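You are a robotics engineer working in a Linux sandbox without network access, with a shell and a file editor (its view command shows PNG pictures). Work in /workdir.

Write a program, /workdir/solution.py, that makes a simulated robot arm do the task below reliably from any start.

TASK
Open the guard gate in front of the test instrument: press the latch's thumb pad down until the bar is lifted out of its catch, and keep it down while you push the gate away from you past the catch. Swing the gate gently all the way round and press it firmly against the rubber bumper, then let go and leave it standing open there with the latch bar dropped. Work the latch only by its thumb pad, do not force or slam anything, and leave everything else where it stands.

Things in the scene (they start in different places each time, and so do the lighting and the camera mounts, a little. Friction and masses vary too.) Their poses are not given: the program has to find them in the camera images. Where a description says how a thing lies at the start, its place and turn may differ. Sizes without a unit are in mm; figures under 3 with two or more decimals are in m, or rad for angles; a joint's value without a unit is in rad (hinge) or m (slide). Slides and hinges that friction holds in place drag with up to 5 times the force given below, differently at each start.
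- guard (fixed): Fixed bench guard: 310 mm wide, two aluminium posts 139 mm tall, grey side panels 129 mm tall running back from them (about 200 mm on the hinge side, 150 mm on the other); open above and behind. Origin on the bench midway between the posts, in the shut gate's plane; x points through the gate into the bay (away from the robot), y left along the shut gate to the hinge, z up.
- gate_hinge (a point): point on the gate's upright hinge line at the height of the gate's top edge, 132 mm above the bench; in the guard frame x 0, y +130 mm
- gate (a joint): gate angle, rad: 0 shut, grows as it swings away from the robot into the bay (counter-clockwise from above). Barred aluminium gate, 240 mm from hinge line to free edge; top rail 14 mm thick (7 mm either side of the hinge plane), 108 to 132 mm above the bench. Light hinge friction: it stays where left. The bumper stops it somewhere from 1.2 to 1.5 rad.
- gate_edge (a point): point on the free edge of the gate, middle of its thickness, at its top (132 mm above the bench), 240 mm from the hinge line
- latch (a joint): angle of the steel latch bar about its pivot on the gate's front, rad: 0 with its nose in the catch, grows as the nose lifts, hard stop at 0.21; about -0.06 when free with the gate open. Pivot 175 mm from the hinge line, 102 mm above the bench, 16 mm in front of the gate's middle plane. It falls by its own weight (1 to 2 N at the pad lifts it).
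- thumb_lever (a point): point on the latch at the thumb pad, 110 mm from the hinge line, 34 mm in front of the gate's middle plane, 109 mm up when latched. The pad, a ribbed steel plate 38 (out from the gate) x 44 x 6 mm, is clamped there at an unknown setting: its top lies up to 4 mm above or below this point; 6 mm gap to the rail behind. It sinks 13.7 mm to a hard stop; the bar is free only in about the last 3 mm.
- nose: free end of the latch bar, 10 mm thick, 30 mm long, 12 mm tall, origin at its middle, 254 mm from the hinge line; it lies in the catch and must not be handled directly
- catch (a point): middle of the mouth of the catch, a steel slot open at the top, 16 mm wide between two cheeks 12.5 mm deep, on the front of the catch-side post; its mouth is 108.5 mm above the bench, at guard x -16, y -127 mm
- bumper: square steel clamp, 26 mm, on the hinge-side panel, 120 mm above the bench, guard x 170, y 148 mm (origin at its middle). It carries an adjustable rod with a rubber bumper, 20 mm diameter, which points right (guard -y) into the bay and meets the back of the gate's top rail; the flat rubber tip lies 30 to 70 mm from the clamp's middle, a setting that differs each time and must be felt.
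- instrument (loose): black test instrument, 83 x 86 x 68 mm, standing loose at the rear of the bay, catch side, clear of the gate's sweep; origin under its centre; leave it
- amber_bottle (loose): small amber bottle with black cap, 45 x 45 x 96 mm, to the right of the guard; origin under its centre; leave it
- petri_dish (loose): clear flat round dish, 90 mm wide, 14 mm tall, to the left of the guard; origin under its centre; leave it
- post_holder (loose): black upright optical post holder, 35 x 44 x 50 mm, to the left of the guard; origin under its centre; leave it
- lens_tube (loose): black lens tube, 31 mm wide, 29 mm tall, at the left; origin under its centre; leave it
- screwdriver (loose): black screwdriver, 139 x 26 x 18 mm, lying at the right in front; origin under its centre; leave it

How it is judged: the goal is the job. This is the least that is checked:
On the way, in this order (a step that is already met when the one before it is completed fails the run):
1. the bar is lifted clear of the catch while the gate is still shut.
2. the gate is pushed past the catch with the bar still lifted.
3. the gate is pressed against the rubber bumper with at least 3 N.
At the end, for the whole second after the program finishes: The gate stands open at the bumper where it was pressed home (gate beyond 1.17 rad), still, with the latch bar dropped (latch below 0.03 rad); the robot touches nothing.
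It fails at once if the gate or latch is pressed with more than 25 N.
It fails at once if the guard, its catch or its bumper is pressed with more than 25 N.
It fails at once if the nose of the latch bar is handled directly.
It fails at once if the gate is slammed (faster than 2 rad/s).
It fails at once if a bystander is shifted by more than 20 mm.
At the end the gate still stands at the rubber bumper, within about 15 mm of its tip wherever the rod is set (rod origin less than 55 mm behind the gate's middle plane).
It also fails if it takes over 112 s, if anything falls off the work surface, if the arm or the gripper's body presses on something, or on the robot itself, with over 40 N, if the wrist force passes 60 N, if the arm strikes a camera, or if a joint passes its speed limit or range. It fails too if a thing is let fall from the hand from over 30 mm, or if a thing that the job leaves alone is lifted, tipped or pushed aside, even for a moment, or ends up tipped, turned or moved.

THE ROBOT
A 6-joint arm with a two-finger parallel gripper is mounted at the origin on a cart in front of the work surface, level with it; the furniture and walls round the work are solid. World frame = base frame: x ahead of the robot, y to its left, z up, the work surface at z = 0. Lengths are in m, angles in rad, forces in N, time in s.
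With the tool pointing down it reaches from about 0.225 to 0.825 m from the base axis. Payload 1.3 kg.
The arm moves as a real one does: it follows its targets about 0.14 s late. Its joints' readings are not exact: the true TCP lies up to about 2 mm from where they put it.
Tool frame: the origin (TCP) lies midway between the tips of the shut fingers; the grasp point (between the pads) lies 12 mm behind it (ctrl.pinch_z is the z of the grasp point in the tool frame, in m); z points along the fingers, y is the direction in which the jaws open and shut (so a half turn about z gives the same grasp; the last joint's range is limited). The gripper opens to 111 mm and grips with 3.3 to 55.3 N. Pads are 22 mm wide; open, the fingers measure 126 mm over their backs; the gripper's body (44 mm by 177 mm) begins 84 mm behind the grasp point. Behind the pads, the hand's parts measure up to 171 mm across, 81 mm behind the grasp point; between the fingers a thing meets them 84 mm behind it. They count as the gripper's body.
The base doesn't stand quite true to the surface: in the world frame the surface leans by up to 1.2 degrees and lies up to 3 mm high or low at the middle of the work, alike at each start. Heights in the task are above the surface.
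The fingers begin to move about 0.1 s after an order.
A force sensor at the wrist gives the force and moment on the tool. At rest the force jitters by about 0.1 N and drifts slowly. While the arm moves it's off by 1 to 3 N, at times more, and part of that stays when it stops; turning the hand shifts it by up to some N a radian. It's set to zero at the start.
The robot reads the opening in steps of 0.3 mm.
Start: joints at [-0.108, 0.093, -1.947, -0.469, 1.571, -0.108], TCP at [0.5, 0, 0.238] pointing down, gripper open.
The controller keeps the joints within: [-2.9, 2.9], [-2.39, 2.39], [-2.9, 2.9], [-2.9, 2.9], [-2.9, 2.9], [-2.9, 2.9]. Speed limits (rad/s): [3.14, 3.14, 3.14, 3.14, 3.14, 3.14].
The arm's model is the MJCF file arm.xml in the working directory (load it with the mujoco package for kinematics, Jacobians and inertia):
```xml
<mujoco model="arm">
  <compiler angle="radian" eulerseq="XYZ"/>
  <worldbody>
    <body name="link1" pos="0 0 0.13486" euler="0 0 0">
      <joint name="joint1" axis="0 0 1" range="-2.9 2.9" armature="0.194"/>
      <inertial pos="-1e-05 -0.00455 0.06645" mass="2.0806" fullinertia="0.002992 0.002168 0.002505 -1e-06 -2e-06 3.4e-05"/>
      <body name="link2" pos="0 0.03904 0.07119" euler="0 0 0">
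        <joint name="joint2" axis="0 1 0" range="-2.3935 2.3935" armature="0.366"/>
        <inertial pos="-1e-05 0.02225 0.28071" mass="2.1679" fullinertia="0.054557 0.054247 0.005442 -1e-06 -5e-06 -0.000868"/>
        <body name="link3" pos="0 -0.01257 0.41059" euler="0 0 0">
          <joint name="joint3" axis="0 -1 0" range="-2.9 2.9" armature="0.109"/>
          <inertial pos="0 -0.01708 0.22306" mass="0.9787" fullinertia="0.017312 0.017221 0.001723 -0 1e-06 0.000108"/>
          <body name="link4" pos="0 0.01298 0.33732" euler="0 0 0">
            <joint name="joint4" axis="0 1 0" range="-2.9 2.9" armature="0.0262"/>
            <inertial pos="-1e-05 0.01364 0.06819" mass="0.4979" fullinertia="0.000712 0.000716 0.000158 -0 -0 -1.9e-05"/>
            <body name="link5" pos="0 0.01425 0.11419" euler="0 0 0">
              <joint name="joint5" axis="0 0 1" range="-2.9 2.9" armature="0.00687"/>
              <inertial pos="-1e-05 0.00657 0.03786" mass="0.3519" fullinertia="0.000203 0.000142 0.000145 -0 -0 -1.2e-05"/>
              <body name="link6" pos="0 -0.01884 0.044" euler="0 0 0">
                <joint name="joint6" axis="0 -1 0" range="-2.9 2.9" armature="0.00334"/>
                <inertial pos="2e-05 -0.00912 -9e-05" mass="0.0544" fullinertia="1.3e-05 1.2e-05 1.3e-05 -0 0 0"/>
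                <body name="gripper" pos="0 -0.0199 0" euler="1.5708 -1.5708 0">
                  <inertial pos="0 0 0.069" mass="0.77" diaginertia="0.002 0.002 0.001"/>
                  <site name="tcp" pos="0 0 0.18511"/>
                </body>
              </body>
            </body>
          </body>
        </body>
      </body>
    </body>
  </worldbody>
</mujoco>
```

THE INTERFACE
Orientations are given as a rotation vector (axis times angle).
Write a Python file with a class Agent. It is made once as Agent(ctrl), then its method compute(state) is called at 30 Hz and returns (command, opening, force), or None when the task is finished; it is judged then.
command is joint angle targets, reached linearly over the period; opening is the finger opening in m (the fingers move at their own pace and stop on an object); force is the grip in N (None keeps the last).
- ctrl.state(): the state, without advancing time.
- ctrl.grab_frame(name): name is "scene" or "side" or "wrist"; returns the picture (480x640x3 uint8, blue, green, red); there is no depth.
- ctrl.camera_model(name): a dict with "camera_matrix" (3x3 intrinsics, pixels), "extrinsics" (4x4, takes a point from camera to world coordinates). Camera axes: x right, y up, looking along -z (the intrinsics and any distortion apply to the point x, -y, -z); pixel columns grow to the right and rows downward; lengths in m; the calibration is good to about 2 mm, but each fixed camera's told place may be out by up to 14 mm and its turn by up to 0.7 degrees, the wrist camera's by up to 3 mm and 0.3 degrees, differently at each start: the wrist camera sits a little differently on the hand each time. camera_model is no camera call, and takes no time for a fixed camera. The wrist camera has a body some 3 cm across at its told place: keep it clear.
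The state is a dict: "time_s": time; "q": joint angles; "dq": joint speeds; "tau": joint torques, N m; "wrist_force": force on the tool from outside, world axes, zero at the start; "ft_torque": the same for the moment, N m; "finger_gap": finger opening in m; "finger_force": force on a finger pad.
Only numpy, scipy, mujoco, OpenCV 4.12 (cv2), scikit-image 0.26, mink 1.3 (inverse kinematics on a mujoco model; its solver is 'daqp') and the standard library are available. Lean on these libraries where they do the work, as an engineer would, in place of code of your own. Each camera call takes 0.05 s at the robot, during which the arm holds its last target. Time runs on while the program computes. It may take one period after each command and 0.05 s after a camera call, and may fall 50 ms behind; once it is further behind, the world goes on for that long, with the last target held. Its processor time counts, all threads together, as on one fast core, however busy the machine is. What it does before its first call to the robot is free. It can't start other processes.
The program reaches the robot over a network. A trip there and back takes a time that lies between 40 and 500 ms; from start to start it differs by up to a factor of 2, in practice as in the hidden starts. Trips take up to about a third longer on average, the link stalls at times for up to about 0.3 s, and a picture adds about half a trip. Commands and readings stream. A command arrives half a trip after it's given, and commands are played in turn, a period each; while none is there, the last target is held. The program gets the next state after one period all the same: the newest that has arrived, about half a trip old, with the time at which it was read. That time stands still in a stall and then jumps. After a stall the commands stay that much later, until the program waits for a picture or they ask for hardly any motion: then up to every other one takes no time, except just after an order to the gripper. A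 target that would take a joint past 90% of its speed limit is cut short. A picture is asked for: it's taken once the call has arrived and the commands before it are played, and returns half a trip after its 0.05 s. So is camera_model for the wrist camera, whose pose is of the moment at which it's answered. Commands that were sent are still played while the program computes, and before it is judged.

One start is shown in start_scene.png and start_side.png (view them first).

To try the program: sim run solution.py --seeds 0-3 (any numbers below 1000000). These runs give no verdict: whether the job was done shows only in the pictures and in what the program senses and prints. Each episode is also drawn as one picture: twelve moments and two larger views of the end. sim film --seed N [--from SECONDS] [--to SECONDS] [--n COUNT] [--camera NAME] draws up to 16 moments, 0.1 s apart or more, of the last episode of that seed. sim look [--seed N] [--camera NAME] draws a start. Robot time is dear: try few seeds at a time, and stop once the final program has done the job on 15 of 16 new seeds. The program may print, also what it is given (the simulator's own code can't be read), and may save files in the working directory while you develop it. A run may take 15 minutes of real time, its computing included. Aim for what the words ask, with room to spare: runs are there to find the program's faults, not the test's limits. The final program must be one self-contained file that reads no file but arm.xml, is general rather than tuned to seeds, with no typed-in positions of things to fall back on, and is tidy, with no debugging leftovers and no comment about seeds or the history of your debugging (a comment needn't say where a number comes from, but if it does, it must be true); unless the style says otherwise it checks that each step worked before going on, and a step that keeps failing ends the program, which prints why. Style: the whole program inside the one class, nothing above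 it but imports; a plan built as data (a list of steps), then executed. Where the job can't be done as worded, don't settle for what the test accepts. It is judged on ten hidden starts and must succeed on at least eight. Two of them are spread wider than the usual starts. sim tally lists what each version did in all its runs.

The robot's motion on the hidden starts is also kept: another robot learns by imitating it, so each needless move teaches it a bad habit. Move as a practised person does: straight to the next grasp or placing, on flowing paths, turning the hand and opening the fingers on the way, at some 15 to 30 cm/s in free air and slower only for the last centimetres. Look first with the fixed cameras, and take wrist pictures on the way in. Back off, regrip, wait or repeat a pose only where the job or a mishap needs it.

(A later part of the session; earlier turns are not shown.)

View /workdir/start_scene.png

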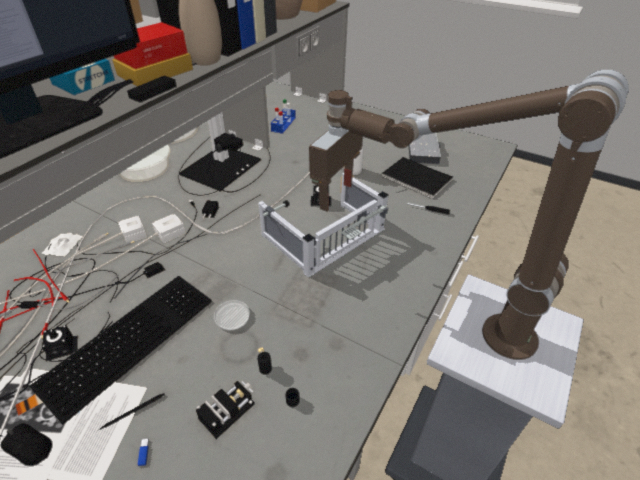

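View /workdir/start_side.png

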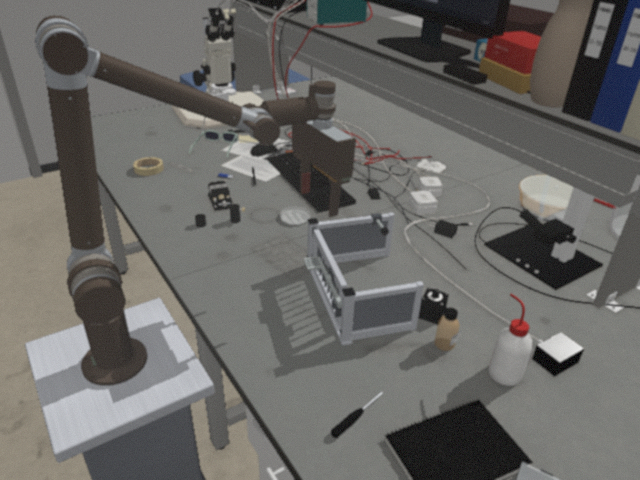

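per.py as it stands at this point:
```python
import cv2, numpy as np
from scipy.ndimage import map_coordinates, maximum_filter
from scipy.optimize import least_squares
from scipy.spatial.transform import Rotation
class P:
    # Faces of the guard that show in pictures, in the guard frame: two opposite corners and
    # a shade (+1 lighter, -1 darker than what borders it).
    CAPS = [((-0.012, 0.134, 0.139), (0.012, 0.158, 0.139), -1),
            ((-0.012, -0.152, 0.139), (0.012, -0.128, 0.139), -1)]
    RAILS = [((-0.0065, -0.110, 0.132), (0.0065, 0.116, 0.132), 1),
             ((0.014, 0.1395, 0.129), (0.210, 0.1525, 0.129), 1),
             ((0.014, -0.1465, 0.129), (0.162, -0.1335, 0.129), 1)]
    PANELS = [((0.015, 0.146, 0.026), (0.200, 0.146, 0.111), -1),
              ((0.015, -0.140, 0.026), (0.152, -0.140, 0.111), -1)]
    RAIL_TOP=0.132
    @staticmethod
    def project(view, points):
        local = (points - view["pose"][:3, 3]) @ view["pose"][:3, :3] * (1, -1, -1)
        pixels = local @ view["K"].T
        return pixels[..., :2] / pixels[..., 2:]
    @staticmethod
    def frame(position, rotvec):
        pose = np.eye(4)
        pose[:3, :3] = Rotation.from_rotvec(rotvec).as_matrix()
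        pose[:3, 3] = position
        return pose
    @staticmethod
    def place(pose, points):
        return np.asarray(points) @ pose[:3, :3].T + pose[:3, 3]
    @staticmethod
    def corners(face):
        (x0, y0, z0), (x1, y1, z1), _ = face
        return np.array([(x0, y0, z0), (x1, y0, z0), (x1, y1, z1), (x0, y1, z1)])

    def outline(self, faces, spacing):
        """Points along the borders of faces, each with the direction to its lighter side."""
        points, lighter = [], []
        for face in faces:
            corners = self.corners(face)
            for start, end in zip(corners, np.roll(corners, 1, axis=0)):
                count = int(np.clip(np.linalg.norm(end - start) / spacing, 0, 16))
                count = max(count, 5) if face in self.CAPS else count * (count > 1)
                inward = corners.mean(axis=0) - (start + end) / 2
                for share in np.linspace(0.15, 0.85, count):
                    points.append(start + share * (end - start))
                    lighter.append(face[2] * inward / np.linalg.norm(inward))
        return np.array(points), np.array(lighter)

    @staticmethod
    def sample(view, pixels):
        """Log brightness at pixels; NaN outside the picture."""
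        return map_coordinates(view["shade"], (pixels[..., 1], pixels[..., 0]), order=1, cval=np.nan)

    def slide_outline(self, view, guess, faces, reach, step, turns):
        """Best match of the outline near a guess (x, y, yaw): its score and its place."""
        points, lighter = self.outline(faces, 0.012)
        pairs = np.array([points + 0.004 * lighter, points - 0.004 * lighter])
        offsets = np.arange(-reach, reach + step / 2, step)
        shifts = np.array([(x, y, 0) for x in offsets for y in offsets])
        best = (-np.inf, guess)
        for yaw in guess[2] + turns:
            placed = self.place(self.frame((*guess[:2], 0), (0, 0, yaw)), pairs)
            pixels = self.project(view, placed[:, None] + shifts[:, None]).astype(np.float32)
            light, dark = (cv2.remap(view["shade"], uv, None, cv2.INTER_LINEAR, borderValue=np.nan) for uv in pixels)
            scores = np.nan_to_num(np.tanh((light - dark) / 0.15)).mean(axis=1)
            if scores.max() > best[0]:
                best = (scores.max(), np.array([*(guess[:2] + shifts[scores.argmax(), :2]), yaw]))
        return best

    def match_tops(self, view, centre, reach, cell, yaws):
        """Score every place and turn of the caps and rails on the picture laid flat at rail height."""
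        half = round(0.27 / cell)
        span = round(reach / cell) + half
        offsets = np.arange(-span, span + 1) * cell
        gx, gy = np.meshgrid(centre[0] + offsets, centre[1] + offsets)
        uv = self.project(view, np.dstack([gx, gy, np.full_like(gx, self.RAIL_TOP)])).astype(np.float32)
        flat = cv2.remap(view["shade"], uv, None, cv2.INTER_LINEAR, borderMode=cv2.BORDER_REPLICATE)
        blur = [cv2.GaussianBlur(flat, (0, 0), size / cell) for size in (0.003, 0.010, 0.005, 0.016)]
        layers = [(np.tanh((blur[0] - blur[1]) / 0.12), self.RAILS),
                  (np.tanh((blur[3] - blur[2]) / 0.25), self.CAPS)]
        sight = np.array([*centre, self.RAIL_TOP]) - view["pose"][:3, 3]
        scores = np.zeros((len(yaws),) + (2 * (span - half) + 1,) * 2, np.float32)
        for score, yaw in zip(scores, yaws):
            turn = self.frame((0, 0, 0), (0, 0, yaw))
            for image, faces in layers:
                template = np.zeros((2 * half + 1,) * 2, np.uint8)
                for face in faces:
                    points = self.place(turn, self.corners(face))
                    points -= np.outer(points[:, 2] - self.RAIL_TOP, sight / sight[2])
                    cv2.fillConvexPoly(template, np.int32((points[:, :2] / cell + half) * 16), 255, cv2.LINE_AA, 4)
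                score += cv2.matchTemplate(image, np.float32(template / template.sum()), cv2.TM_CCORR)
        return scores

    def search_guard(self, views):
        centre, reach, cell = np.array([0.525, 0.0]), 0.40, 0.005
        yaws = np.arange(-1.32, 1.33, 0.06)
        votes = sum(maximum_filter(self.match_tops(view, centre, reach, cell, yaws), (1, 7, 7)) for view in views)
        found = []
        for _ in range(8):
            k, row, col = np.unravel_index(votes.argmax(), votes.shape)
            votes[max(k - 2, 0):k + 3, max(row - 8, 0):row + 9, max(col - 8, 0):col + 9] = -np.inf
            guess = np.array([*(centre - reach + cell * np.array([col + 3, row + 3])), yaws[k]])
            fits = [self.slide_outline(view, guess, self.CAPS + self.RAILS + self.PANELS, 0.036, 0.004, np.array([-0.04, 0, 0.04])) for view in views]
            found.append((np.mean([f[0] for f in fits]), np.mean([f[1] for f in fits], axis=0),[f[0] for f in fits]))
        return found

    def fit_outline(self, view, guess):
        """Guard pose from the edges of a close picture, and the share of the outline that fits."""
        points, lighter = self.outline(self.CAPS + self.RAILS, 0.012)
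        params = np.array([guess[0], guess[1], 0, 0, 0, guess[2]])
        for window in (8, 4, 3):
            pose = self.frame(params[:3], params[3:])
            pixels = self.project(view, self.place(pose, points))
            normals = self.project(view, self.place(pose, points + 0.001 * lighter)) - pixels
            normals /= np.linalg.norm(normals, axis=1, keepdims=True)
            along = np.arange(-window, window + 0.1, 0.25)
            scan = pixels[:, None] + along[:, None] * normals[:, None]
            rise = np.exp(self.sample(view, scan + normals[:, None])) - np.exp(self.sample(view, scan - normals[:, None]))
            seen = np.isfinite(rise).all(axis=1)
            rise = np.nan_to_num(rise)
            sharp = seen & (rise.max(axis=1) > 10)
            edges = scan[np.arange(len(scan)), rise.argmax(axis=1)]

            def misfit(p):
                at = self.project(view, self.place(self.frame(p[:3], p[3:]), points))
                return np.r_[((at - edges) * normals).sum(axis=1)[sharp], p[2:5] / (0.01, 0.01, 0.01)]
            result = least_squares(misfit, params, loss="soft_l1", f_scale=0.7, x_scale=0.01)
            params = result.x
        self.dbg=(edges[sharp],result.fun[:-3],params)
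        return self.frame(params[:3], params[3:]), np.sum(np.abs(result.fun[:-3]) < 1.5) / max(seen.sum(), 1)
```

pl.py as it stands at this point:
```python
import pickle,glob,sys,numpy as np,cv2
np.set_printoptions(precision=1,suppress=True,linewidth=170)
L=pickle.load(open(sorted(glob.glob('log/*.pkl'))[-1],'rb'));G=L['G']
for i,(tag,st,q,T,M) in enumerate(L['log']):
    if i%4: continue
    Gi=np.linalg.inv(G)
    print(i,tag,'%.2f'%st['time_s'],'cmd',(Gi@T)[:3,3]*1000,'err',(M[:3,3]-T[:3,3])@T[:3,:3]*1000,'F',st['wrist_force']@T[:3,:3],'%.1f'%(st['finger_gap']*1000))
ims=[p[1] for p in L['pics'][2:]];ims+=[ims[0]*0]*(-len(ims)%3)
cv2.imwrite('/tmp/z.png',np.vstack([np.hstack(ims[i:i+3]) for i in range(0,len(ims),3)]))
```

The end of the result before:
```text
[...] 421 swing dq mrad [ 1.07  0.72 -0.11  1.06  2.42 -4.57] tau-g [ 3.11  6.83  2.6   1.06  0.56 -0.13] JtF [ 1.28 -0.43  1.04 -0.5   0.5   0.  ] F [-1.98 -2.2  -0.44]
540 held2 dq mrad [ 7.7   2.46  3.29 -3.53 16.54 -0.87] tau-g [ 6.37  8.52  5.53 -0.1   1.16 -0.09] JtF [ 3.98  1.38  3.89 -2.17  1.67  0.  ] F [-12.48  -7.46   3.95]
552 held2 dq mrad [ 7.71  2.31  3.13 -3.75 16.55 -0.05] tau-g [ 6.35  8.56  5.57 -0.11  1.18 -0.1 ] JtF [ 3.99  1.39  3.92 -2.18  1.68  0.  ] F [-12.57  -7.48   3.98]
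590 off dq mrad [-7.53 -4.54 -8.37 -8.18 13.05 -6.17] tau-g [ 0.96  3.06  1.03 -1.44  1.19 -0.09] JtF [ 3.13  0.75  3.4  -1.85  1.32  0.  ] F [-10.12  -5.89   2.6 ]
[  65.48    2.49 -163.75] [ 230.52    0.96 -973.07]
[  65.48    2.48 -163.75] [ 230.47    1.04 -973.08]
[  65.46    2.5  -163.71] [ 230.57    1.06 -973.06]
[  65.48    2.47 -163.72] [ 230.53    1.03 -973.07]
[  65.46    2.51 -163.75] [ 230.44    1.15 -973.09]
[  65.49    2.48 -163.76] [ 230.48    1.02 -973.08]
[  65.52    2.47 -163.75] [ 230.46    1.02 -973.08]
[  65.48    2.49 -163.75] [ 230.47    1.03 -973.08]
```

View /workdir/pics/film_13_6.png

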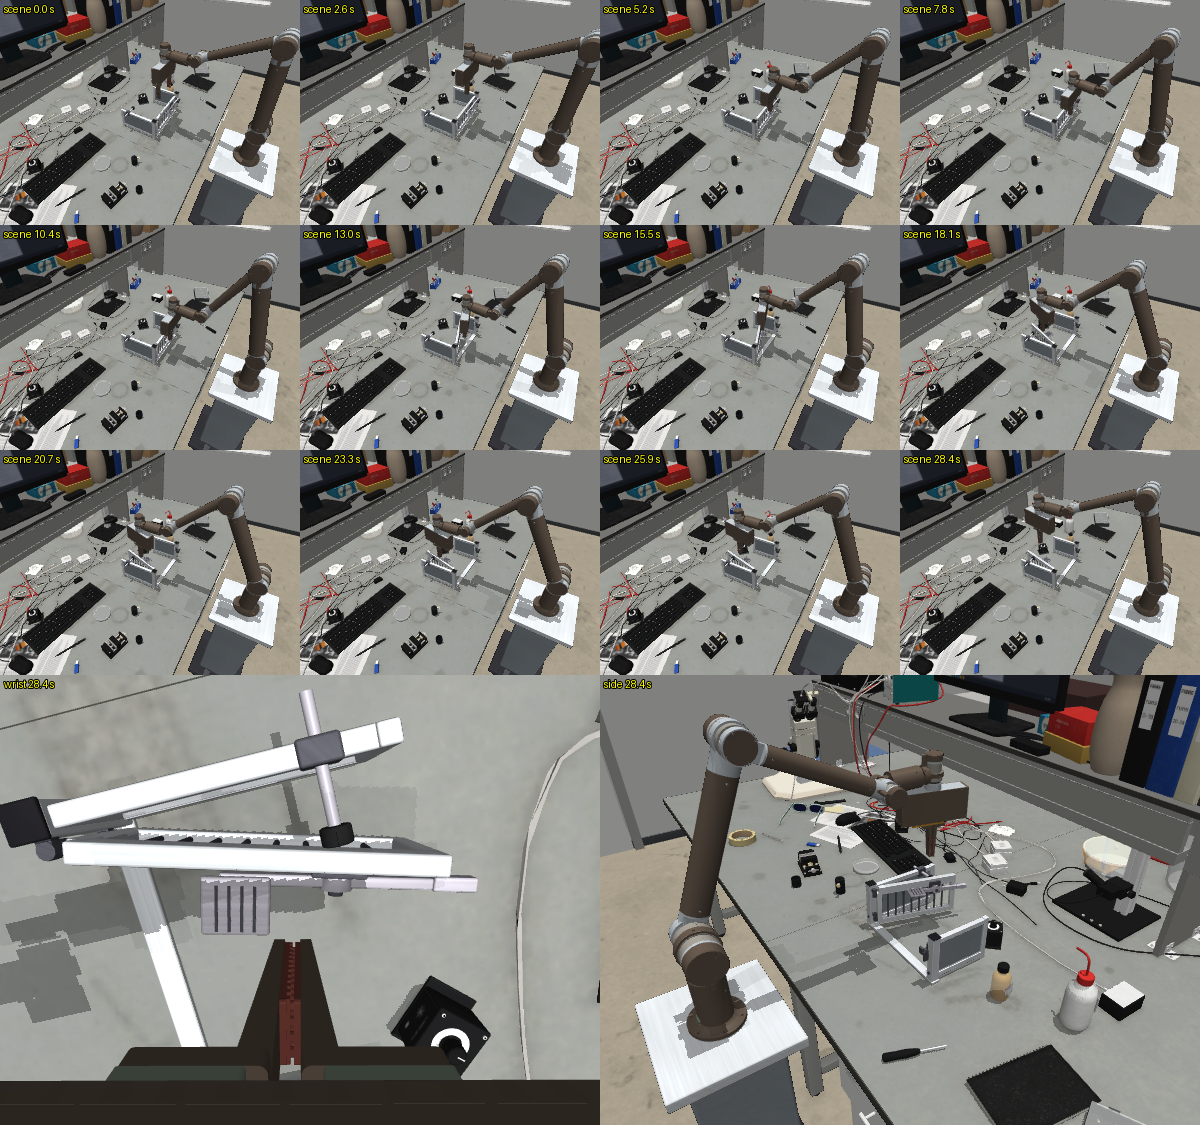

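```bash
cd /workdir; cat > solution.py <<'E'
from collections import deque

import cv2
import mink
import mujoco
import numpy as np
from scipy.interpolate import CubicHermiteSpline, PchipInterpolator
from scipy.ndimage import map_coordinates, maximum_filter
from scipy.optimize import least_squares
from scipy.spatial.transform import Rotation


class Agent:
    """Unlatches the guard gate and swings it to its bumper with the tips of the shut fingers.

    The hand points down and is placed in gate coordinates (ANGLE, ALONG, OUT, UP): the gate
    angle it is squared to, its distance from the hinge along that gate, its distance in front
    of that gate's middle plane, and its height above the bench.
    """

    class StepFailed(Exception):
        """A step did not do what it was meant to; the message says why."""

    ANGLE, ALONG, OUT, UP = range(4)
    PERIOD = 1 / 30
    TRIES = 3
    GRIP = 20.0
    OVERLOAD = 20.0             # N of contact at which any move is broken off

    # Faces that show in pictures, in the guard frame: two opposite corners and a shade
    # (+1 lighter, -1 darker than what borders it). The first rail is the shut gate's.
    CAPS = [((-0.012, 0.134, 0.139), (0.012, 0.158, 0.139), -1),
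            ((-0.012, -0.152, 0.139), (0.012, -0.128, 0.139), -1)]
    RAILS = [((-0.0065, -0.110, 0.132), (0.0065, 0.116, 0.132), 1),
             ((0.014, 0.1395, 0.129), (0.210, 0.1525, 0.129), 1),
             ((0.014, -0.1465, 0.129), (0.162, -0.1335, 0.129), 1)]
    PANELS = [((0.015, 0.146, 0.026), (0.200, 0.146, 0.111), -1),
              ((0.015, -0.140, 0.026), (0.152, -0.140, 0.111), -1)]
    HINGE = np.array([0.0, 0.130, 0.0])
    RAIL_TOP = 0.132

    VIEWPOINT = (0.0, 0.122, 0.039, 0.225)      # the wrist camera takes in both posts from here
    CLEAR_HEIGHT = 0.200
    ON_PAD = (0.110, 0.039)     # along, out: the outer part of the pad, clear of the bar's tail
    ON_RAIL = (0.148, 0.018)    # along, out: against the top rail, between pad and pivot
    RAIL_PUSH_HEIGHT = 0.120
    PAD_STOP = (0.106, 0.086)   # highest and lowest place of the pad's hard stop, errors included
    PAD_SPEED = 0.008
    PAST_CATCH = 0.30
    BUMPER = (1.16, 1.57)       # first and last gate angle at the bumper, errors included
    BUMPER_SPEED = 0.016

    def __init__(self, ctrl):
        self.ctrl = ctrl
        model = mujoco.MjModel.from_xml_path("arm.xml")
        self.commanded = mink.Configuration(model)
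        self.measured = mink.Configuration(model)
        self.task = mink.FrameTask("tcp", "site", position_cost=1.0, orientation_cost=0.3)
        self.readings = deque(maxlen=60)        # (time, TCP position, wrist force)
        self.rest_force = np.zeros(3)
        self.guard = None                       # pose of the guard frame
        self.coords = None                      # commanded gate coordinates
        self.rates = np.zeros(4)                # their speeds
        self.lean = np.zeros(3)                 # tilt of the hand that is still to be eased out
        self.camera_mount = self.wrist_lens = None
        self.pad_stop = self.home_angle = None
        self.run = self.execute(self.plan())

    # ---------------------------------------------------------------- the plan

    def plan(self):
        """The steps in order: name, action, and the step to take up again if it fails."""
        return [
            ("find the guard", self.find_guard, "find the guard"),
            ("look at the latch", self.look_at_latch, "find the guard"),
            ("press the thumb pad", self.press_pad, "look at the latch"),
            ("push past the catch", self.push_past_catch, "look at the latch"),
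            ("swing the gate", self.swing_gate, "swing the gate"),
            ("press the gate home", self.press_home, "swing the gate"),
            ("let go", self.let_go, "let go"),
            ("see that the gate stays", self.check_gate, "swing the gate"),
        ]

    def execute(self, plan):
        names = [name for name, _, _ in plan]
        failures = dict.fromkeys(names, 0)
        index = 0
        while index < len(plan):
            name, action, resume = plan[index]
            try:
                yield from action() or ()
                index += 1
            except self.StepFailed as reason:
                failures[name] += 1
                print(f"could not {name}: {reason}")
                yield from self.withdraw()
                if failures[name] == self.TRIES:
                    print(f"giving up: failed {self.TRIES} times to {name}")
                    return
                index = names.index(resume)
        print("done: the gate stands open at the bumper")

    def compute(self, state):
        if not self.readings:
            self.commanded.update(state["q"])
        if not self.readings or state["time_s"] > self.readings[-1][0]:
            self.readings.append((state["time_s"], self.tcp_at(state["q"])[:3, 3], np.array(state["wrist_force"])))
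        joints = next(self.run, None)
        return None if joints is None else (joints, 0.0, self.GRIP)

    # ---------------------------------------------------------------- the steps

    def find_guard(self):
        """Place the guard to a centimetre or two with the fixed cameras."""
        views = [self.fixed_view(name) for name in ("scene", "side")]
        if self.camera_mount is None:
            wrist = self.ctrl.camera_model("wrist")
            self.wrist_lens = wrist["camera_matrix"]
            self.camera_mount = np.linalg.inv(self.tcp_at(self.ctrl.state()["q"])) @ wrist["extrinsics"]
        score, (x, y, yaw) = self.search_guard(views)
        if score < 0.4:
            raise self.StepFailed(f"nothing in the fixed cameras looks like it (best match {score:.2f})")
        self.adopt_guard(self.frame((x, y, 0), (0, 0, yaw)))

    def look_at_latch(self):
        """Come over the pad, shutting the fingers on the way, and fix the guard from close by."""
        distance = np.linalg.norm(self.position(self.VIEWPOINT) - self.position(self.coords))
        duration = max(0.6, distance / 0.18, abs(self.coords[self.ANGLE]) / 0.7)
        yield from self.glide([(duration, self.VIEWPOINT)])
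        view = yield from self.wrist_view()
        self.rest_force = self.force()
        guess = np.array([*self.guard[:2, 3], self.yaw(self.guard)])
        _, guess = self.slide_outline(view, guess, self.CAPS + self.RAILS, 0.003, np.linspace(-0.08, 0.08, 9))
        guard, share = self.fit_outline(view, guess)
        if share < 0.55 or abs(guard[2, 3]) > 0.015:
            raise self.StepFailed(f"only {share:.0%} of the guard's outline fits, at height {guard[2, 3]:.3f} m")
        if self.ctrl.state()["finger_gap"] > 0.02:
            raise self.StepFailed("the fingers have not shut")
        self.adopt_guard(guard)
        print(f"guard at x {guard[0, 3]:.3f}, y {guard[1, 3]:.3f}, turn {self.yaw(guard):.2f}; {share:.0%} of it fits")

    def press_pad(self):
        """Come down on the pad and sink it until its hard stop is felt."""
        highest, lowest = self.PAD_STOP
        yield from self.glide([(0.7, (0, *self.ON_PAD, highest + 0.018)), (0.4, (0, *self.ON_PAD, highest))],
                              end_rates=(0, 0, 0, -self.PAD_SPEED))
        self.pad_stop, force = yield from self.feel(self.UP, highest, lowest, self.PAD_SPEED, lead=0.003, firm=5.0)
        print(f"pad held on its stop at {self.pad_stop * 1000:.1f} mm with {force:.1f} N")

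    def push_past_catch(self):
        """Carry the gate past the catch by the pad, which the arm's own give keeps on its stop."""
        past = (self.PAST_CATCH, *self.ON_PAD, self.pad_stop - 0.002)
        for joints in self.glide([(0.95, past)], end_rates=(0.3, 0, 0, 0)):
            contact = self.force() - self.rest_force
            if contact[2] < 2.0:
                raise self.StepFailed("the finger has lost the pad")
            if -contact @ self.heading(self.ANGLE) > 8.0:
                raise self.StepFailed("the gate is still caught")
            yield joints

    def swing_gate(self):
        """Let the pad rise, slip over to the top rail and swing the gate up to the bumper's range."""
        height = (self.RAIL_PUSH_HEIGHT + self.pad_stop + 0.023) / 2
        if self.coords[self.UP] < self.RAIL_TOP:
            start = self.coords[self.ANGLE]
            path = [(0.40, (start + 0.09, 0.112, 0.038, height)),
                    (0.35, (start + 0.16, 0.140, 0.026, height)),
                    (0.45, (start + 0.40, *self.ON_RAIL, height))]
        else:
            path = yield from self.way_back_to_rail(height)
        angle = path[-1][1][self.ANGLE]
        if angle < self.BUMPER[0]:
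            path.append((0.25 + (self.BUMPER[0] - angle) / 0.6, (self.BUMPER[0], *self.ON_RAIL, height)))
        yield from self.glide(path, end_rates=(self.BUMPER_SPEED / self.ON_RAIL[0], 0, 0, 0))

    def way_back_to_rail(self, height):
        """After a withdrawal: waypoints down to the rail, wherever the gate stands now."""
        angle = self.gate_angle((yield from self.wrist_view()))
        if angle < self.PAST_CATCH / 2:
            raise self.StepFailed("the gate is back at the catch")
        along, out = self.ON_RAIL
        return [(0.3 + abs(angle - self.coords[self.ANGLE]), (angle, along, out + 0.015, self.CLEAR_HEIGHT - 0.03)),
                (0.5, (angle, along, out + 0.015, height)),
                (0.4, (angle - 0.03, along, out, height))]

    def press_home(self):
        """Feel for the bumper and press the gate firmly against it."""
        # Turning the hand has shifted the sensor's zero; the gate is still swinging freely here.
        self.rest_force = self.force(count=8)
        self.home_angle, force = yield from self.feel(self.ANGLE, *self.BUMPER, self.BUMPER_SPEED, lead=0.007, firm=7.5)
        print(f"gate pressed home at {self.home_angle:.3f} rad with {force:.1f} N")

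    def let_go(self):
        """Take the load off the gate, leave the rail and rise."""
        yield from self.withdraw()

    def check_gate(self):
        """The hand is clear and the gate has stayed where it was pressed."""
        angle = self.gate_angle((yield from self.wrist_view()))
        if self.hand_coords()[self.UP] < self.RAIL_TOP + 0.03:
            raise self.StepFailed("the hand has not come clear of the gate")
        if angle < self.home_angle - 0.06:
            raise self.StepFailed(f"it has come back to {angle:.2f} rad")
        print(f"gate seen standing at {angle:.3f} rad")

    # ---------------------------------------------------------------- moving

    def glide(self, waypoints, end_rates=(0, 0, 0, 0), guarded=True):
        """Flow through (duration, gate coordinates) waypoints without overshooting any."""
        times = np.cumsum([0] + [round(duration / self.PERIOD) for duration, _ in waypoints]) * self.PERIOD
        points = np.array([self.coords] + [coords for _, coords in waypoints])
        rates = PchipInterpolator(times, points)(times, 1)
        rates[0], rates[-1] = self.rates, end_rates
        path = CubicHermiteSpline(times, points, rates)
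        for time in np.arange(self.PERIOD, times[-1] + self.PERIOD / 2, self.PERIOD):
            if guarded:
                self.check_load()
            yield self.command(path(time))
        self.rates = rates[-1]

    def feel(self, axis, first, last, speed, lead, firm):
        """Creep along one coordinate to a stop that lies between first and last, and lean on it.

        The arm gives like a spring, so keeping the target within `lead` of where the hand was last
        known to be bounds the force however late the readings come. If the hand stands still
        with less than `firm` newtons, the lead is let out. Returns the stop's place and the force.
        """
        scale = self.coords[self.ALONG] if axis == self.ANGLE else -1.0     # travel per unit of the coordinate
        allowed = lead
        for _ in range(round(12 / self.PERIOD)):
            self.check_load()
            heading = self.heading(axis)
            target = self.coords[axis] * scale
            reached = target - (self.position(self.coords) - self.readings[-1][1]) @ heading
            if reached > last * scale:
                raise self.StepFailed("no stop was felt where it should be")
            if self.speed_along(heading) < speed / 3:
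                force = (self.rest_force - self.force()) @ heading
                if force > firm:
                    if reached < first * scale - lead:
                        raise self.StepFailed("something is in the way short of the stop")
                    self.rates = np.zeros(4)
                    return reached / scale, force
                allowed = min(allowed + speed / 2 * self.PERIOD, 2 * lead)
            else:
                allowed = lead
            coords = self.coords.copy()
            coords[axis] += np.clip(max(reached, first * scale) + allowed - target, 0, speed * self.PERIOD) / scale
            yield self.command(coords)
        raise self.StepFailed("the hand is held up without a firm contact")

    def withdraw(self):
        """Ease off whatever the fingers touch and rise clear of the guard."""
        self.rates = np.zeros(4)
        if self.coords is None or self.coords[self.UP] >= self.CLEAR_HEIGHT:
            return
        angle, along, out, up = self.hand_coords()
        yield from self.glide([(0.45, (angle, along, out + 0.004, up + 0.002)),
                               (0.65, (angle, along, out + 0.015, self.CLEAR_HEIGHT))], guarded=False)

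    def command(self, coords):
        """Joint targets that put the hand at these gate coordinates."""
        self.coords = np.array(coords, float)
        self.lean *= 0.85
        turn = Rotation.from_rotvec(self.lean) * self.pointing_down(self.yaw(self.guard) + coords[self.ANGLE])
        self.task.set_target(mink.SE3.from_matrix(self.frame(self.position(coords), turn.as_rotvec())))
        for _ in range(2):
            step = mink.solve_ik(self.commanded, [self.task], 1.0, "daqp", damping=1e-6)
            self.commanded.integrate_inplace(step, 1.0)
        return self.commanded.q

    # ---------------------------------------------------------------- sensing

    def force(self, count=3):
        return np.median([force for _, _, force in list(self.readings)[-count:]], axis=0)

    def check_load(self):
        load = np.linalg.norm(self.force() - self.rest_force)
        if load > self.OVERLOAD:
            raise self.StepFailed(f"the hand meets {load:.0f} N")

    def speed_along(self, heading):
        (then, before, _), (now, here, _) = self.readings[-5], self.readings[-1]
        return (here - before) @ heading / (now - then)

    def hand_coords(self):
        """Gate coordinates of the hand as last read."""
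        return self.coords_of(self.readings[-1][1], self.coords[self.ANGLE])

    # ---------------------------------------------------------------- geometry

    @staticmethod
    def frame(position, rotvec):
        pose = np.eye(4)
        pose[:3, :3] = Rotation.from_rotvec(rotvec).as_matrix()
        pose[:3, 3] = position
        return pose

    @staticmethod
    def place(pose, points):
        return np.asarray(points) @ pose[:3, :3].T + pose[:3, 3]

    @staticmethod
    def yaw(pose):
        return np.arctan2(pose[1, 0], pose[0, 0])

    @staticmethod
    def pointing_down(yaw):
        return Rotation.from_euler("xz", (np.pi, yaw))

    def tcp_at(self, joints):
        self.measured.update(joints)
        return self.measured.get_transform_frame_to_world("tcp", "site").as_matrix()

    def gate_frame(self, angle):
        return self.guard @ self.frame(self.HINGE, (0, 0, angle))

    def position(self, coords):
        angle, along, out, up = coords
        return self.place(self.gate_frame(angle), (-out, -along, up))

    def coords_of(self, position, angle):
        x, y, z = self.place(np.linalg.inv(self.gate_frame(angle)), position)
        return np.array([angle, -y, -x, z])

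    def heading(self, axis):
        """World direction in which the hand presses: into the gate for ANGLE, down for UP."""
        gate = self.gate_frame(self.coords[self.ANGLE])
        return gate[:3, 0] if axis == self.ANGLE else -gate[:3, 2]

    def adopt_guard(self, guard):
        """Take a new guard pose and restate the present target in its gate coordinates."""
        self.guard = guard
        tcp = self.tcp_at(self.commanded.q)
        self.coords = self.coords_of(tcp[:3, 3], self.yaw(tcp) - self.yaw(guard))
        self.lean = (Rotation.from_matrix(tcp[:3, :3]) * self.pointing_down(self.yaw(tcp)).inv()).as_rotvec()

    # ---------------------------------------------------------------- seeing

    def log_picture(self, name):
        """A picture as log brightness, in which contrasts hold up under any lighting."""
        return np.log(np.float32(cv2.cvtColor(self.ctrl.grab_frame(name), cv2.COLOR_BGR2GRAY)) + 15)

    def fixed_view(self, name):
        camera = self.ctrl.camera_model(name)
        return {"shade": self.log_picture(name), "lens": camera["camera_matrix"], "pose": camera["extrinsics"]}

    def wrist_view(self):
        """Let the arm catch up with its target, then take a wrist picture."""
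        for _ in range(6):
            yield self.commanded.q
        shade = self.log_picture("wrist")
        pose = self.tcp_at(self.ctrl.state()["q"]) @ self.camera_mount
        return {"shade": shade, "lens": self.wrist_lens, "pose": pose}

    @staticmethod
    def project(view, points):
        local = (points - view["pose"][:3, 3]) @ view["pose"][:3, :3] * (1, -1, -1)
        pixels = local @ view["lens"].T
        return pixels[..., :2] / pixels[..., 2:]

    @staticmethod
    def corners(face):
        (x0, y0, z0), (x1, y1, z1), _ = face
        return np.array([(x0, y0, z0), (x1, y0, z0), (x1, y1, z1), (x0, y1, z1)])

    def outline(self, faces):
        """Points along the borders of faces, each with the direction to its lighter side."""
        points, lighter = [], []
        for face in faces:
            corners = self.corners(face)
            for start, end in zip(corners, np.roll(corners, 1, axis=0)):
                length = np.linalg.norm(end - start)
                if length < 0.02:
                    continue
                inward = corners.mean(axis=0) - (start + end) / 2
                for share in np.linspace(0.15, 0.85, int(np.clip(length / 0.012, 5, 16))):
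                    points.append(start + share * (end - start))
                    lighter.append(face[2] * inward / np.linalg.norm(inward))
        return np.array(points), np.array(lighter)

    def contrast(self, view, light_points, dark_points):
        """For each row of point pairs, how well the first are lighter than the second: -1 to 1."""
        light, dark = (cv2.remap(view["shade"], np.float32(self.project(view, points)), None, cv2.INTER_LINEAR,
                                 borderValue=np.nan) for points in (light_points, dark_points))
        return np.nan_to_num(np.tanh((light - dark) / 0.15)).mean(axis=1)

    def match_tops(self, view, centre, reach, cell, yaws):
        """Score every turn and place of the caps and rails on the picture laid flat at rail height."""
        half = round(0.27 / cell)
        span = round(reach / cell) + half
        offsets = np.arange(-span, span + 1) * cell
        x, y = np.meshgrid(centre[0] + offsets, centre[1] + offsets)
        pixels = np.float32(self.project(view, np.dstack([x, y, np.full_like(x, self.RAIL_TOP)])))
        flat = cv2.remap(view["shade"], pixels, None, cv2.INTER_LINEAR, borderMode=cv2.BORDER_REPLICATE)
        blur = [cv2.GaussianBlur(flat, (0, 0), size / cell) for size in (0.003, 0.010, 0.005, 0.016)]
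        layers = [(np.tanh((blur[0] - blur[1]) / 0.12), self.RAILS), (np.tanh((blur[3] - blur[2]) / 0.25), self.CAPS)]
        sight = np.array([*centre, self.RAIL_TOP]) - view["pose"][:3, 3]
        scores = np.zeros((len(yaws),) + (2 * (span - half) + 1,) * 2, np.float32)
        for score, yaw in zip(scores, yaws):
            turn = self.frame((0, 0, 0), (0, 0, yaw))
            for image, faces in layers:
                template = np.zeros((2 * half + 1,) * 2, np.uint8)
                for face in faces:
                    points = self.place(turn, self.corners(face))
                    points -= np.outer(points[:, 2] - self.RAIL_TOP, sight / sight[2])
                    cv2.fillConvexPoly(template, np.int32((points[:, :2] / cell + half) * 16), 255, cv2.LINE_AA, 4)
                score += cv2.matchTemplate(image, np.float32(template / template.sum()), cv2.TM_CCORR)
        return scores

    def search_guard(self, views):
        """Search the bench within the arm's reach; returns the best match and its (x, y, yaw)."""
        centre, reach, cell = np.array([0.525, 0.0]), 0.40, 0.005
        yaws = np.arange(-1.32, 1.33, 0.06)
        # The cameras may disagree by a few cells, so each one's peaks are widened before adding.
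        votes = sum(maximum_filter(self.match_tops(view, centre, reach, cell, yaws), (1, 7, 7)) for view in views)
        best = (-np.inf, None)
        for _ in range(12):
            turn, row, column = np.unravel_index(votes.argmax(), votes.shape)
            votes[max(turn - 2, 0):turn + 3, max(row - 8, 0):row + 9, max(column - 8, 0):column + 9] = -np.inf
            guess = np.array([*(centre - reach + cell * np.array([column + 2, row + 2])), yaws[turn]])
            scores, places = zip(*(self.slide_outline(view, guess, self.CAPS + self.RAILS + self.PANELS, 0.004,
                                                      np.linspace(-0.04, 0.04, 3)) for view in views))
            if np.mean(scores) > best[0]:
                best = (np.mean(scores), np.mean(places, axis=0))
            if best[0] > 0.6:
                break
        return best

    def slide_outline(self, view, guess, faces, step, turns):
        """Best match of the outline within 36 mm of a guess (x, y, yaw): its score and its place."""
        points, lighter = self.outline(faces)
        offsets = np.arange(-0.036, 0.036 + step / 2, step)
        shifts = np.array([(x, y, 0) for x in offsets for y in offsets])
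        best = (-np.inf, guess)
        for yaw in guess[2] + turns:
            pose = self.frame((*guess[:2], 0), (0, 0, yaw))
            scores = self.contrast(view, *(self.place(pose, points + side * lighter) + shifts[:, None]
                                           for side in (0.004, -0.004)))
            if scores.max() > best[0]:
                best = (scores.max(), np.array([*(guess[:2] + shifts[scores.argmax(), :2]), yaw]))
        return best

    def fit_outline(self, view, guess):
        """Guard pose from the edges in a close picture, and the share of the outline that fits."""
        points, lighter = self.outline(self.CAPS + self.RAILS)
        brightness = np.exp(view["shade"])

        def pixels_at(params, points):
            return self.project(view, self.place(self.frame(params[:3], params[3:]), points))

        def misfit(params, edges, normals, sharp):
            """Pixel distances to the edges found, and a weak pull to a level bench at z = 0."""
            across = ((pixels_at(params, points) - edges) * normals).sum(axis=1)
            return np.r_[across[sharp], params[2:5] / 0.01]

        params = np.array([guess[0], guess[1], 0, 0, 0, guess[2]])
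        for window in (8, 4, 3):
            pixels = pixels_at(params, points)
            normals = pixels_at(params, points + 0.001 * lighter) - pixels
            normals /= np.linalg.norm(normals, axis=1, keepdims=True)
            scan = pixels[:, None] + np.arange(-window, window + 0.1, 0.25)[:, None] * normals[:, None]
            light, dark = (map_coordinates(brightness, (scan + side * normals[:, None]).T[::-1], order=1, cval=np.nan).T
                           for side in (1, -1))
            seen = np.isfinite(light - dark).all(axis=1)
            rise = np.nan_to_num(light - dark)
            sharp = seen & (rise.max(axis=1) > 10)
            edges = scan[np.arange(len(scan)), rise.argmax(axis=1)]
            fit = least_squares(misfit, params, loss="soft_l1", f_scale=0.7, x_scale=0.01, args=(edges, normals, sharp))
            params = fit.x
        return self.frame(params[:3], params[3:]), np.sum(np.abs(fit.fun[:-3]) < 1.5) / max(seen.sum(), 1)

    def gate_angle(self, view):
        """The gate's angle, from where its top rail shows in a wrist picture."""
        points, lighter = self.outline(self.RAILS[:1])
        angles = np.arange(0, self.BUMPER[1], 0.005)
        frames = [self.gate_frame(angle) for angle in angles]
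        scores = self.contrast(view, *(np.array([self.place(gate, points + side * lighter - self.HINGE) for gate in frames])
                                       for side in (0.005, -0.005)))
        if scores.max() < 0.25:
            raise self.StepFailed("the gate's rail is not to be seen")
        return np.median(angles[scores > 0.9 * scores.max()])
E
cat > tail.py <<'E'

import pickle,time as _t,io
_A=Agent
class Agent(_A):
    def __init__(s,c):
        s.log=[];s.pics=[];s.tag='';super().__init__(c)
    def plan(s):
        def w(n,a):
            def f(): s.tag=n; return a()
            return f
        return [(n,w(n,a),r) for n,a,r in super().plan()]
    def wrist_view(s):
        v=yield from super().wrist_view(); s.pics.append(v); return v
    def compute(s,st):
        r=super().compute(st)
        if r is None:
            pickle.dump(dict(log=s.log,pics=s.pics,G=s.guard,stop=s.pad_stop,home=s.home_angle),open('log/d%d_%.3f.pkl'%(_t.time()*1000,s.guard[0,3]),'wb'))
        else:
            g=s.gate_frame(s.coords[0])[:3,:3]
            s.log.append((s.tag,st,s.coords.copy(),s.hand_coords(),st['wrist_force']@g,s.rest_force@g,r[0].copy()))
        return r
E
cat solution.py tail.py > dev.py; rm log/*; sim run dev.py --seeds 1-4
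cat > pl.py <<'E'
import pickle,glob,sys,numpy as np,cv2
fs=sorted(glob.glob('log/d*.pkl'))[-int(sys.argv[1]):];rows=[]
for f in fs:
    L=pickle.load(open(f,'rb'));lg=L['log'];im=np.full((360,1100,3),255,np.uint8)
    t=np.array([l[1]['time_s'] for l in lg]);X=t*1080/max(13,t[-1])+10
    def line(y,c): cv2.polylines(im,[np.int32(np.c_[X,y])],False,c,1,cv2.LINE_AA)
    for v in range(-15,16,5): cv2.line(im,(0,180-v*11),(1100,180-v*11),(225,)*3)
    F=np.array([l[4] for l in lg])
    for k,c in enumerate([(0,0,255),(0,160,0),(255,0,0)]): line(180-F[:,k]*11,c)
    line(180-np.array([l[5][0] for l in lg])*11,(180,180,255))
    P=np.array([L['G'][:3,:3]@[l[3][1]*np.sin(l[3][0])-l[3][2]*np.cos(l[3][0]),-l[3][1]*np.cos(l[3][0])-l[3][2]*np.sin(l[3][0]),l[3][3]] for l in lg])
    v=np.r_[0,0,np.linalg.norm(P[2:]-P[:-2],axis=1)/np.maximum(t[2:]-t[:-2],.03)];line(355-np.minimum(v,.3)*1000,(0,0,0))
    for i in range(1,len(lg)):
        if lg[i][0]!=lg[i-1][0]: cv2.line(im,(int(X[i]),0),(int(X[i]),360),(150,150,0));cv2.putText(im,lg[i][0][:9],(int(X[i]),25),0,.4,0)
    cv2.putText(im,f+' yaw %.2f'%np.arctan2(L['G'][1,0],L['G'][0,0]),(5,12),0,.45,0)
    ps=[cv2.cvtColor(cv2.resize(np.uint8(np.exp(v['shade'])-14.5),(480,360)),cv2.COLOR_GRAY2BGR) for v in (L['pics'][0],L['pics'][-1])]
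    rows.append(np.hstack([im]+ps))
cv2.imwrite('/tmp/z.png',np.vstack(rows))
E
python pl.py 4
```

View /tmp/z.png

```text
seed 1: ran (15.6 s, 0.34 s of it while the program computed)
  peaks (forces smoothed over 0.04 s; joint_speed as a share of its limit): {'wrist_N': 16.04, 'joint_speed': 0.25}
  printed:
    guard at x 0.441, y 0.141, turn 0.40; 100% of it fits
    pad held on its stop at 95.9 mm with 5.4 N
    gate pressed home at 1.330 rad with 7.5 N
    gate seen standing at 1.340 rad
    done: the gate stands open at the bumper
seed 2: ran (13.98 s, 0.34 s of it while the program computed)
  peaks (forces smoothed over 0.04 s; joint_speed as a share of its limit): {'wrist_N': 16.61, 'joint_speed': 0.23}
  printed:
    guard at x 0.504, y 0.069, turn -0.02; 95% of it fits
    pad held on its stop at 99.4 mm with 5.4 N
    gate pressed home at 1.279 rad with 7.5 N
    gate seen standing at 1.270 rad
    done: the gate stands open at the bumper
seed 3: ran (30.17 s, 0.34 s of it while the program computed)
  peaks (forces smoothed over 0.04 s; joint_speed as a share of its limit): {'wrist_N': 13.21, 'joint_speed': 0.35}
  printed:
    guard at x 0.473, y 0.008, turn 0.51; 97% of it fits
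    pad held on its stop at 91.8 mm with 5.2 N
    gate pressed home at 1.309 rad with 7.6 N
    could not see that the gate stays: the hand has not come clear of the gate
    gate pressed home at 1.308 rad with 7.6 N
    could not see that the gate stays: the hand has not come clear of the gate
    gate pressed home at 1.308 rad with 8.0 N
    could not see that the gate stays: the hand has not come clear of the gate
    giving up: failed 3 times to see that the gate stays
seed 4: ran (13.5 s, 0.36 s of it while the program computed)
  peaks (forces smoothed over 0.04 s; joint_speed as a share of its limit): {'wrist_N': 16.53, 'joint_speed': 0.32}
  printed:
    guard at x 0.496, y -0.022, turn -0.47; 98% of it fits
    pad held on its stop at 99.9 mm with 5.1 N
    gate pressed home at 1.337 rad with 7.6 N
    gate seen standing at 1.363 rad
    done: the gate stands open at the bumper
seed 1 drawn, picture: /workdir/pics/film_17_1.png
seed 2 drawn, picture: /workdir/pics/film_17_2.png
seed 3 drawn, picture: /workdir/pics/film_17_3.png
seed 4 drawn, picture: /workdir/pics/film_17_4.png
4 run
```

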